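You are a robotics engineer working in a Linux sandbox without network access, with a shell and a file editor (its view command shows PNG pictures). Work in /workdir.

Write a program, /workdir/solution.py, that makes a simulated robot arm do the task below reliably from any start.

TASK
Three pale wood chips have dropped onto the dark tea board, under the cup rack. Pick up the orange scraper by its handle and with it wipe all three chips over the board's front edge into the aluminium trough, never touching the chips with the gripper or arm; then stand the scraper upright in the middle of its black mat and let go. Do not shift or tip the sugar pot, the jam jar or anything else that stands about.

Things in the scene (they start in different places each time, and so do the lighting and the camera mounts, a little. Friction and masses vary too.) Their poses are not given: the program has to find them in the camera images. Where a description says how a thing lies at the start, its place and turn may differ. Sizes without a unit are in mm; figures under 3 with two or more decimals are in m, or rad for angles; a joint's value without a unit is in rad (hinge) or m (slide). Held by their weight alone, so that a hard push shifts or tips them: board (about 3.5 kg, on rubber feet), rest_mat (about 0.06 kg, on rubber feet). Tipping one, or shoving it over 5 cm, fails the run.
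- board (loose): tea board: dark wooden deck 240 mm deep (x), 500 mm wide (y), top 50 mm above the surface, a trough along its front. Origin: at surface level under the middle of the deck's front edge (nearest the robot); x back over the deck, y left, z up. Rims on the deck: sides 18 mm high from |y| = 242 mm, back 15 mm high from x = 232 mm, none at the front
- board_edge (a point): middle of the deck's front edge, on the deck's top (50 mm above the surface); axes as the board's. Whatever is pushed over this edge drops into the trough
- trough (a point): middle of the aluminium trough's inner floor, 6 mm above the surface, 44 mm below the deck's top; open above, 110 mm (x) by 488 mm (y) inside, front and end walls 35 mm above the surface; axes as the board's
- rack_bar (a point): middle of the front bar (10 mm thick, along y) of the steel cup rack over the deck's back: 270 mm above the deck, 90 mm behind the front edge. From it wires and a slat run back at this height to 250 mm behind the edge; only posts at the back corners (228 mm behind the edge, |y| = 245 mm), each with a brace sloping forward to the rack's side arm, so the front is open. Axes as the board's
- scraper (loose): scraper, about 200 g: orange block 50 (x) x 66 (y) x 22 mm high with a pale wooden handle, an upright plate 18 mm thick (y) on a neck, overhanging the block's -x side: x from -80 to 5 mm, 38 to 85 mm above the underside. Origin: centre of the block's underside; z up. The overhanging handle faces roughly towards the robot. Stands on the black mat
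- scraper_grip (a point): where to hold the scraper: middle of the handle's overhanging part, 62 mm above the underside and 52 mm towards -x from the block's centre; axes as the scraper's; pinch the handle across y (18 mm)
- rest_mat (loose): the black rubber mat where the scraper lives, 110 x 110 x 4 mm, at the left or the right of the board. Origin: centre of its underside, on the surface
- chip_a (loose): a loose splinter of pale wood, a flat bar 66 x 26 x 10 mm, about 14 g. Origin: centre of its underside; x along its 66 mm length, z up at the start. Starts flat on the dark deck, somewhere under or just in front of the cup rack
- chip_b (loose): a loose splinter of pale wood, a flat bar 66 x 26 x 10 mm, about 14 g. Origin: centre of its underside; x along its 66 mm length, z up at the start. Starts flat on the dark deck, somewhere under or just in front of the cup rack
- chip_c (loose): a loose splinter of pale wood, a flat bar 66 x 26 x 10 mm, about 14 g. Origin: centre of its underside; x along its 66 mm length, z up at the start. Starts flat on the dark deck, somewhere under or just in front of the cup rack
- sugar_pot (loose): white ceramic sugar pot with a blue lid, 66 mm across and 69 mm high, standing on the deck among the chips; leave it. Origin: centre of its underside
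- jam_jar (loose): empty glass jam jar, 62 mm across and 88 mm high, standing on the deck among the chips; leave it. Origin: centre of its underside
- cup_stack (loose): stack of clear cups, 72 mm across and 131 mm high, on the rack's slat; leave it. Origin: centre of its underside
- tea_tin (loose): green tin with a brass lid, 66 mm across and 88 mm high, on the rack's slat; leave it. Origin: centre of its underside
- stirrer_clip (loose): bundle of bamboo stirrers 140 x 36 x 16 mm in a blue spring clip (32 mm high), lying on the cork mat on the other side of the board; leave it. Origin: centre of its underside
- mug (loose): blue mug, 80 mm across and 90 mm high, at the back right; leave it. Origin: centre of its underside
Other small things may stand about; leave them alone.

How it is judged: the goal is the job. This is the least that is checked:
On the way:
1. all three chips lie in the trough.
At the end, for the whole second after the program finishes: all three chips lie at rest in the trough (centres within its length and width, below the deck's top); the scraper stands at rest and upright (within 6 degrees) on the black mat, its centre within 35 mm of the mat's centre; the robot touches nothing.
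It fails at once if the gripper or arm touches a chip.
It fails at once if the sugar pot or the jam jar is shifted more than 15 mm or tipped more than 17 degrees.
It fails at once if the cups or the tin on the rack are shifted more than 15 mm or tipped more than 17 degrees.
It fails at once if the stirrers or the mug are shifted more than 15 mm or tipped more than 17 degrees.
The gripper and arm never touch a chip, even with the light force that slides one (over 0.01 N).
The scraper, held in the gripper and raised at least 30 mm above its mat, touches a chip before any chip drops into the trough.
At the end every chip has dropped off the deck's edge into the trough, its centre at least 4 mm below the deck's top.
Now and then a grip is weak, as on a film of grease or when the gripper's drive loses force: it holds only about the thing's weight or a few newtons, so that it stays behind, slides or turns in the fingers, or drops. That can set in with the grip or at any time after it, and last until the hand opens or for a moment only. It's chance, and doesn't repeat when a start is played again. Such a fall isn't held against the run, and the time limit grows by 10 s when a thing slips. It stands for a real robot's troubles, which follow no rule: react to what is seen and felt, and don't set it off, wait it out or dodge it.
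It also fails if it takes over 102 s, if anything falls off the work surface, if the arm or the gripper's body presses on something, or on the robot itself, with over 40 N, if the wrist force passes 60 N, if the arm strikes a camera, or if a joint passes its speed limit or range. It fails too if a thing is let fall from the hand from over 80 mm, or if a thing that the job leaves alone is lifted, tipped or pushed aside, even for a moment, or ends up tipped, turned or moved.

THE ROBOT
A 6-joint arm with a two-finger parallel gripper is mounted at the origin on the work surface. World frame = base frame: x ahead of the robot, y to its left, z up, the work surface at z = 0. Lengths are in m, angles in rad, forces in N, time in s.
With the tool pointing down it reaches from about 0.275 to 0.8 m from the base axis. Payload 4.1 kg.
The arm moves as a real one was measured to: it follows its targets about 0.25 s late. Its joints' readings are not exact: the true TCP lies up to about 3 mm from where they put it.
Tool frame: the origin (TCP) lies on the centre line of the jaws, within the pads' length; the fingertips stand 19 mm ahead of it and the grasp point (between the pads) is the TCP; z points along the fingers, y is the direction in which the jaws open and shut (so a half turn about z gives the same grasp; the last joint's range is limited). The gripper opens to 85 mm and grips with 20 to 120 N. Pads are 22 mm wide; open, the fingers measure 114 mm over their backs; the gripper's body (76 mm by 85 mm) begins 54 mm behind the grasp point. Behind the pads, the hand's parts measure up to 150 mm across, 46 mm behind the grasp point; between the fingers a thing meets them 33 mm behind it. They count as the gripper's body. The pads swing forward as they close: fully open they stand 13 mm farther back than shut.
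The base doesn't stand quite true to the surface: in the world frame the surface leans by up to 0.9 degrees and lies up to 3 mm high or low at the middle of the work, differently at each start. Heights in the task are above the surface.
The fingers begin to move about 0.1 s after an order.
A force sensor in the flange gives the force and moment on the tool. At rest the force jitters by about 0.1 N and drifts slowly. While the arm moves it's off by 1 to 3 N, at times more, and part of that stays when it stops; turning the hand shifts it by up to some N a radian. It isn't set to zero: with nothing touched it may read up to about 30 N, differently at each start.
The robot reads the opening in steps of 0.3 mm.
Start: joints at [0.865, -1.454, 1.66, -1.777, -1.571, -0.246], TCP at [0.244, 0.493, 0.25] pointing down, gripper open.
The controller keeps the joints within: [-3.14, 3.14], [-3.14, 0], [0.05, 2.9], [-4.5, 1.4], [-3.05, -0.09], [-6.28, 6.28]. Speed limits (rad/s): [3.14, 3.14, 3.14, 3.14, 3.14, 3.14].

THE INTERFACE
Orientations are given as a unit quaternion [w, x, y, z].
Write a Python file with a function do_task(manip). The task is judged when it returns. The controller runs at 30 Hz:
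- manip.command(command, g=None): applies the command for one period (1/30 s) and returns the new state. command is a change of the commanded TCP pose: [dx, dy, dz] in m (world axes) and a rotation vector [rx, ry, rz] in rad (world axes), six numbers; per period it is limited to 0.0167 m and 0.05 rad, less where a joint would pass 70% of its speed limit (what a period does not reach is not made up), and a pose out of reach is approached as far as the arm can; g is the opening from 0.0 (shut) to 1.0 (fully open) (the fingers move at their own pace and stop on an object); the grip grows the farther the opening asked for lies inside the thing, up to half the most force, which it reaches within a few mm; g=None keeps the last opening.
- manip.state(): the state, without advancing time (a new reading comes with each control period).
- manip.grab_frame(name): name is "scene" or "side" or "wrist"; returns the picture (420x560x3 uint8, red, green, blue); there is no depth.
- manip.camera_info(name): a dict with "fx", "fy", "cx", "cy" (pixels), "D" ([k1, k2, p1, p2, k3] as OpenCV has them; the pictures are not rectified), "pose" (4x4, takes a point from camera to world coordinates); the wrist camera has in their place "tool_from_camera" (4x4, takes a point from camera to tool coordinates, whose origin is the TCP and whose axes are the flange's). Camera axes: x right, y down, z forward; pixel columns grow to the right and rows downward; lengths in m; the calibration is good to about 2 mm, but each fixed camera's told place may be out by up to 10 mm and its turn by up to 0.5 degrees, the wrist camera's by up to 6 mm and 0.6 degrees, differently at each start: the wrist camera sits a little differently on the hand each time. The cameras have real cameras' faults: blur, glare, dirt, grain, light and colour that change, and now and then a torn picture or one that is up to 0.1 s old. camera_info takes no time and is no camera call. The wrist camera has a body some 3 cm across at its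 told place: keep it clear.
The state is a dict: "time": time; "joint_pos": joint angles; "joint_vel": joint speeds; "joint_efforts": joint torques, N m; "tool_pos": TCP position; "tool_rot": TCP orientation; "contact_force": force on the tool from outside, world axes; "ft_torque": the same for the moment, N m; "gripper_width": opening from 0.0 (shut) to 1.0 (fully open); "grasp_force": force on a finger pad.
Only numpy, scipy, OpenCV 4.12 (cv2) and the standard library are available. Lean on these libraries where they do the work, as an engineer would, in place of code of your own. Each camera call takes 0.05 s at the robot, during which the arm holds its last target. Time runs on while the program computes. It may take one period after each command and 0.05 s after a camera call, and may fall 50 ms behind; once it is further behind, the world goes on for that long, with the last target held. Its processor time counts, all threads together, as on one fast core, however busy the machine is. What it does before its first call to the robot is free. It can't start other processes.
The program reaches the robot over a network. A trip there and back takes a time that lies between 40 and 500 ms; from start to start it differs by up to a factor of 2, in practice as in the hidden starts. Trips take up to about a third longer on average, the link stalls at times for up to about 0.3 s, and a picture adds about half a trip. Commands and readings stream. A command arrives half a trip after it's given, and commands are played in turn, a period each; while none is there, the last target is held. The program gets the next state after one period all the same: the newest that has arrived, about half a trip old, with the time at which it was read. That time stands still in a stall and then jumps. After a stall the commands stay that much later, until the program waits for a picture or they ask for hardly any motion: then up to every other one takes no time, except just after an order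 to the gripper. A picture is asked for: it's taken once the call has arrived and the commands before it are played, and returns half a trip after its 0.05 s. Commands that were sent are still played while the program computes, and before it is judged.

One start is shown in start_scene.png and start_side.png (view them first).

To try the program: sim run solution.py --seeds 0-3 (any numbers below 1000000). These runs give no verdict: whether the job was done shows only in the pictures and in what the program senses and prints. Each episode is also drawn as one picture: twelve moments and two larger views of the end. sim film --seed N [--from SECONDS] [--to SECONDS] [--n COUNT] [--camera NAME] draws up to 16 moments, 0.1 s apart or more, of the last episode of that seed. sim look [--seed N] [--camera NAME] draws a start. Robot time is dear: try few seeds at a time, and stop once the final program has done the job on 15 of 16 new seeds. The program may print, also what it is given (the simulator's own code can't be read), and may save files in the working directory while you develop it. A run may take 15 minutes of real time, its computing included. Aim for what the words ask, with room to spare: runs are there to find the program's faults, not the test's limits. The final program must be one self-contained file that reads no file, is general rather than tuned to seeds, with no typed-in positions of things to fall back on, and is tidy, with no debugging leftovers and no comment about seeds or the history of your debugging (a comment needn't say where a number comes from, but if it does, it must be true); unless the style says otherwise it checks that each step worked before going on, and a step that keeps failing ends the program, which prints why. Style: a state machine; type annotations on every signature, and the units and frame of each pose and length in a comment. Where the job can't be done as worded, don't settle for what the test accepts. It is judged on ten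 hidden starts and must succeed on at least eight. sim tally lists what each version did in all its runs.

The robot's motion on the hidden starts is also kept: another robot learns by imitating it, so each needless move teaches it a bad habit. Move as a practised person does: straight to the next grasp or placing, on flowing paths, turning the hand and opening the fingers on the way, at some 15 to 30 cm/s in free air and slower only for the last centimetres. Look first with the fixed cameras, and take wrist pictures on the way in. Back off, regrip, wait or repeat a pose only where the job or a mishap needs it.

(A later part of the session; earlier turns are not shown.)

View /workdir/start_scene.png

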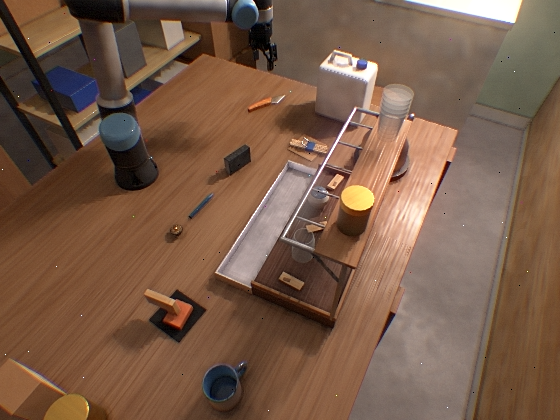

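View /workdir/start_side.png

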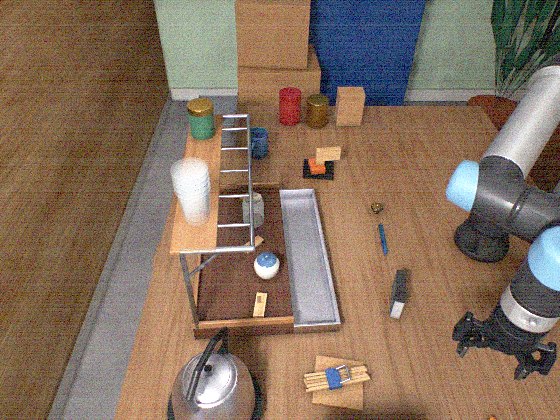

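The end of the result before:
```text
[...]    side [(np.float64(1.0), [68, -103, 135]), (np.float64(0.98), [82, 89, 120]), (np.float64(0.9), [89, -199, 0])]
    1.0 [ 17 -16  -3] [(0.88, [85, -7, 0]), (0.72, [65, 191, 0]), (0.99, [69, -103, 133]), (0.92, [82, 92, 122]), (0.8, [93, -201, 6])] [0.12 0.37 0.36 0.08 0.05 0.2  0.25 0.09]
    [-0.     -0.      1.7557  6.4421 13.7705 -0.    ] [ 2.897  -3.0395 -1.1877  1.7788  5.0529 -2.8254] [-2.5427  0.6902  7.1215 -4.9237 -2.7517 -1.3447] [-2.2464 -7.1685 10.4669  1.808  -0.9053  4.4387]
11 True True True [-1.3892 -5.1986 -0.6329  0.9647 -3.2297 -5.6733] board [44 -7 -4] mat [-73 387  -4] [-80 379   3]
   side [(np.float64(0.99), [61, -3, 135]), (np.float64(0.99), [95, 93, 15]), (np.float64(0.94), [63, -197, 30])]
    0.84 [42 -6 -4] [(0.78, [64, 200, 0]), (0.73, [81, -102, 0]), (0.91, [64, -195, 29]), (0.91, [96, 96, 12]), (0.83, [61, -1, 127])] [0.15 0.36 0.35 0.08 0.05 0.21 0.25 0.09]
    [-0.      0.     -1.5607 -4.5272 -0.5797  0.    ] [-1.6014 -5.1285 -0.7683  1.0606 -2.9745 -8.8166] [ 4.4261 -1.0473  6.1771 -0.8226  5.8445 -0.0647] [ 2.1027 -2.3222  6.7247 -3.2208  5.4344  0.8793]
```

View /workdir/m3.png

```bash
cd /workdir; python3 -c "
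import cv2,numpy as np
a=cv2.imread('m.png');b=cv2.imread('m2.png')
cv2.imwrite('m4.png',cv2.resize(np.vstack([a[600:1200,:1200],b[600:1200,:1200]]),None,fx=1.6,fy=1.6))"
```

View /workdir/m4.png

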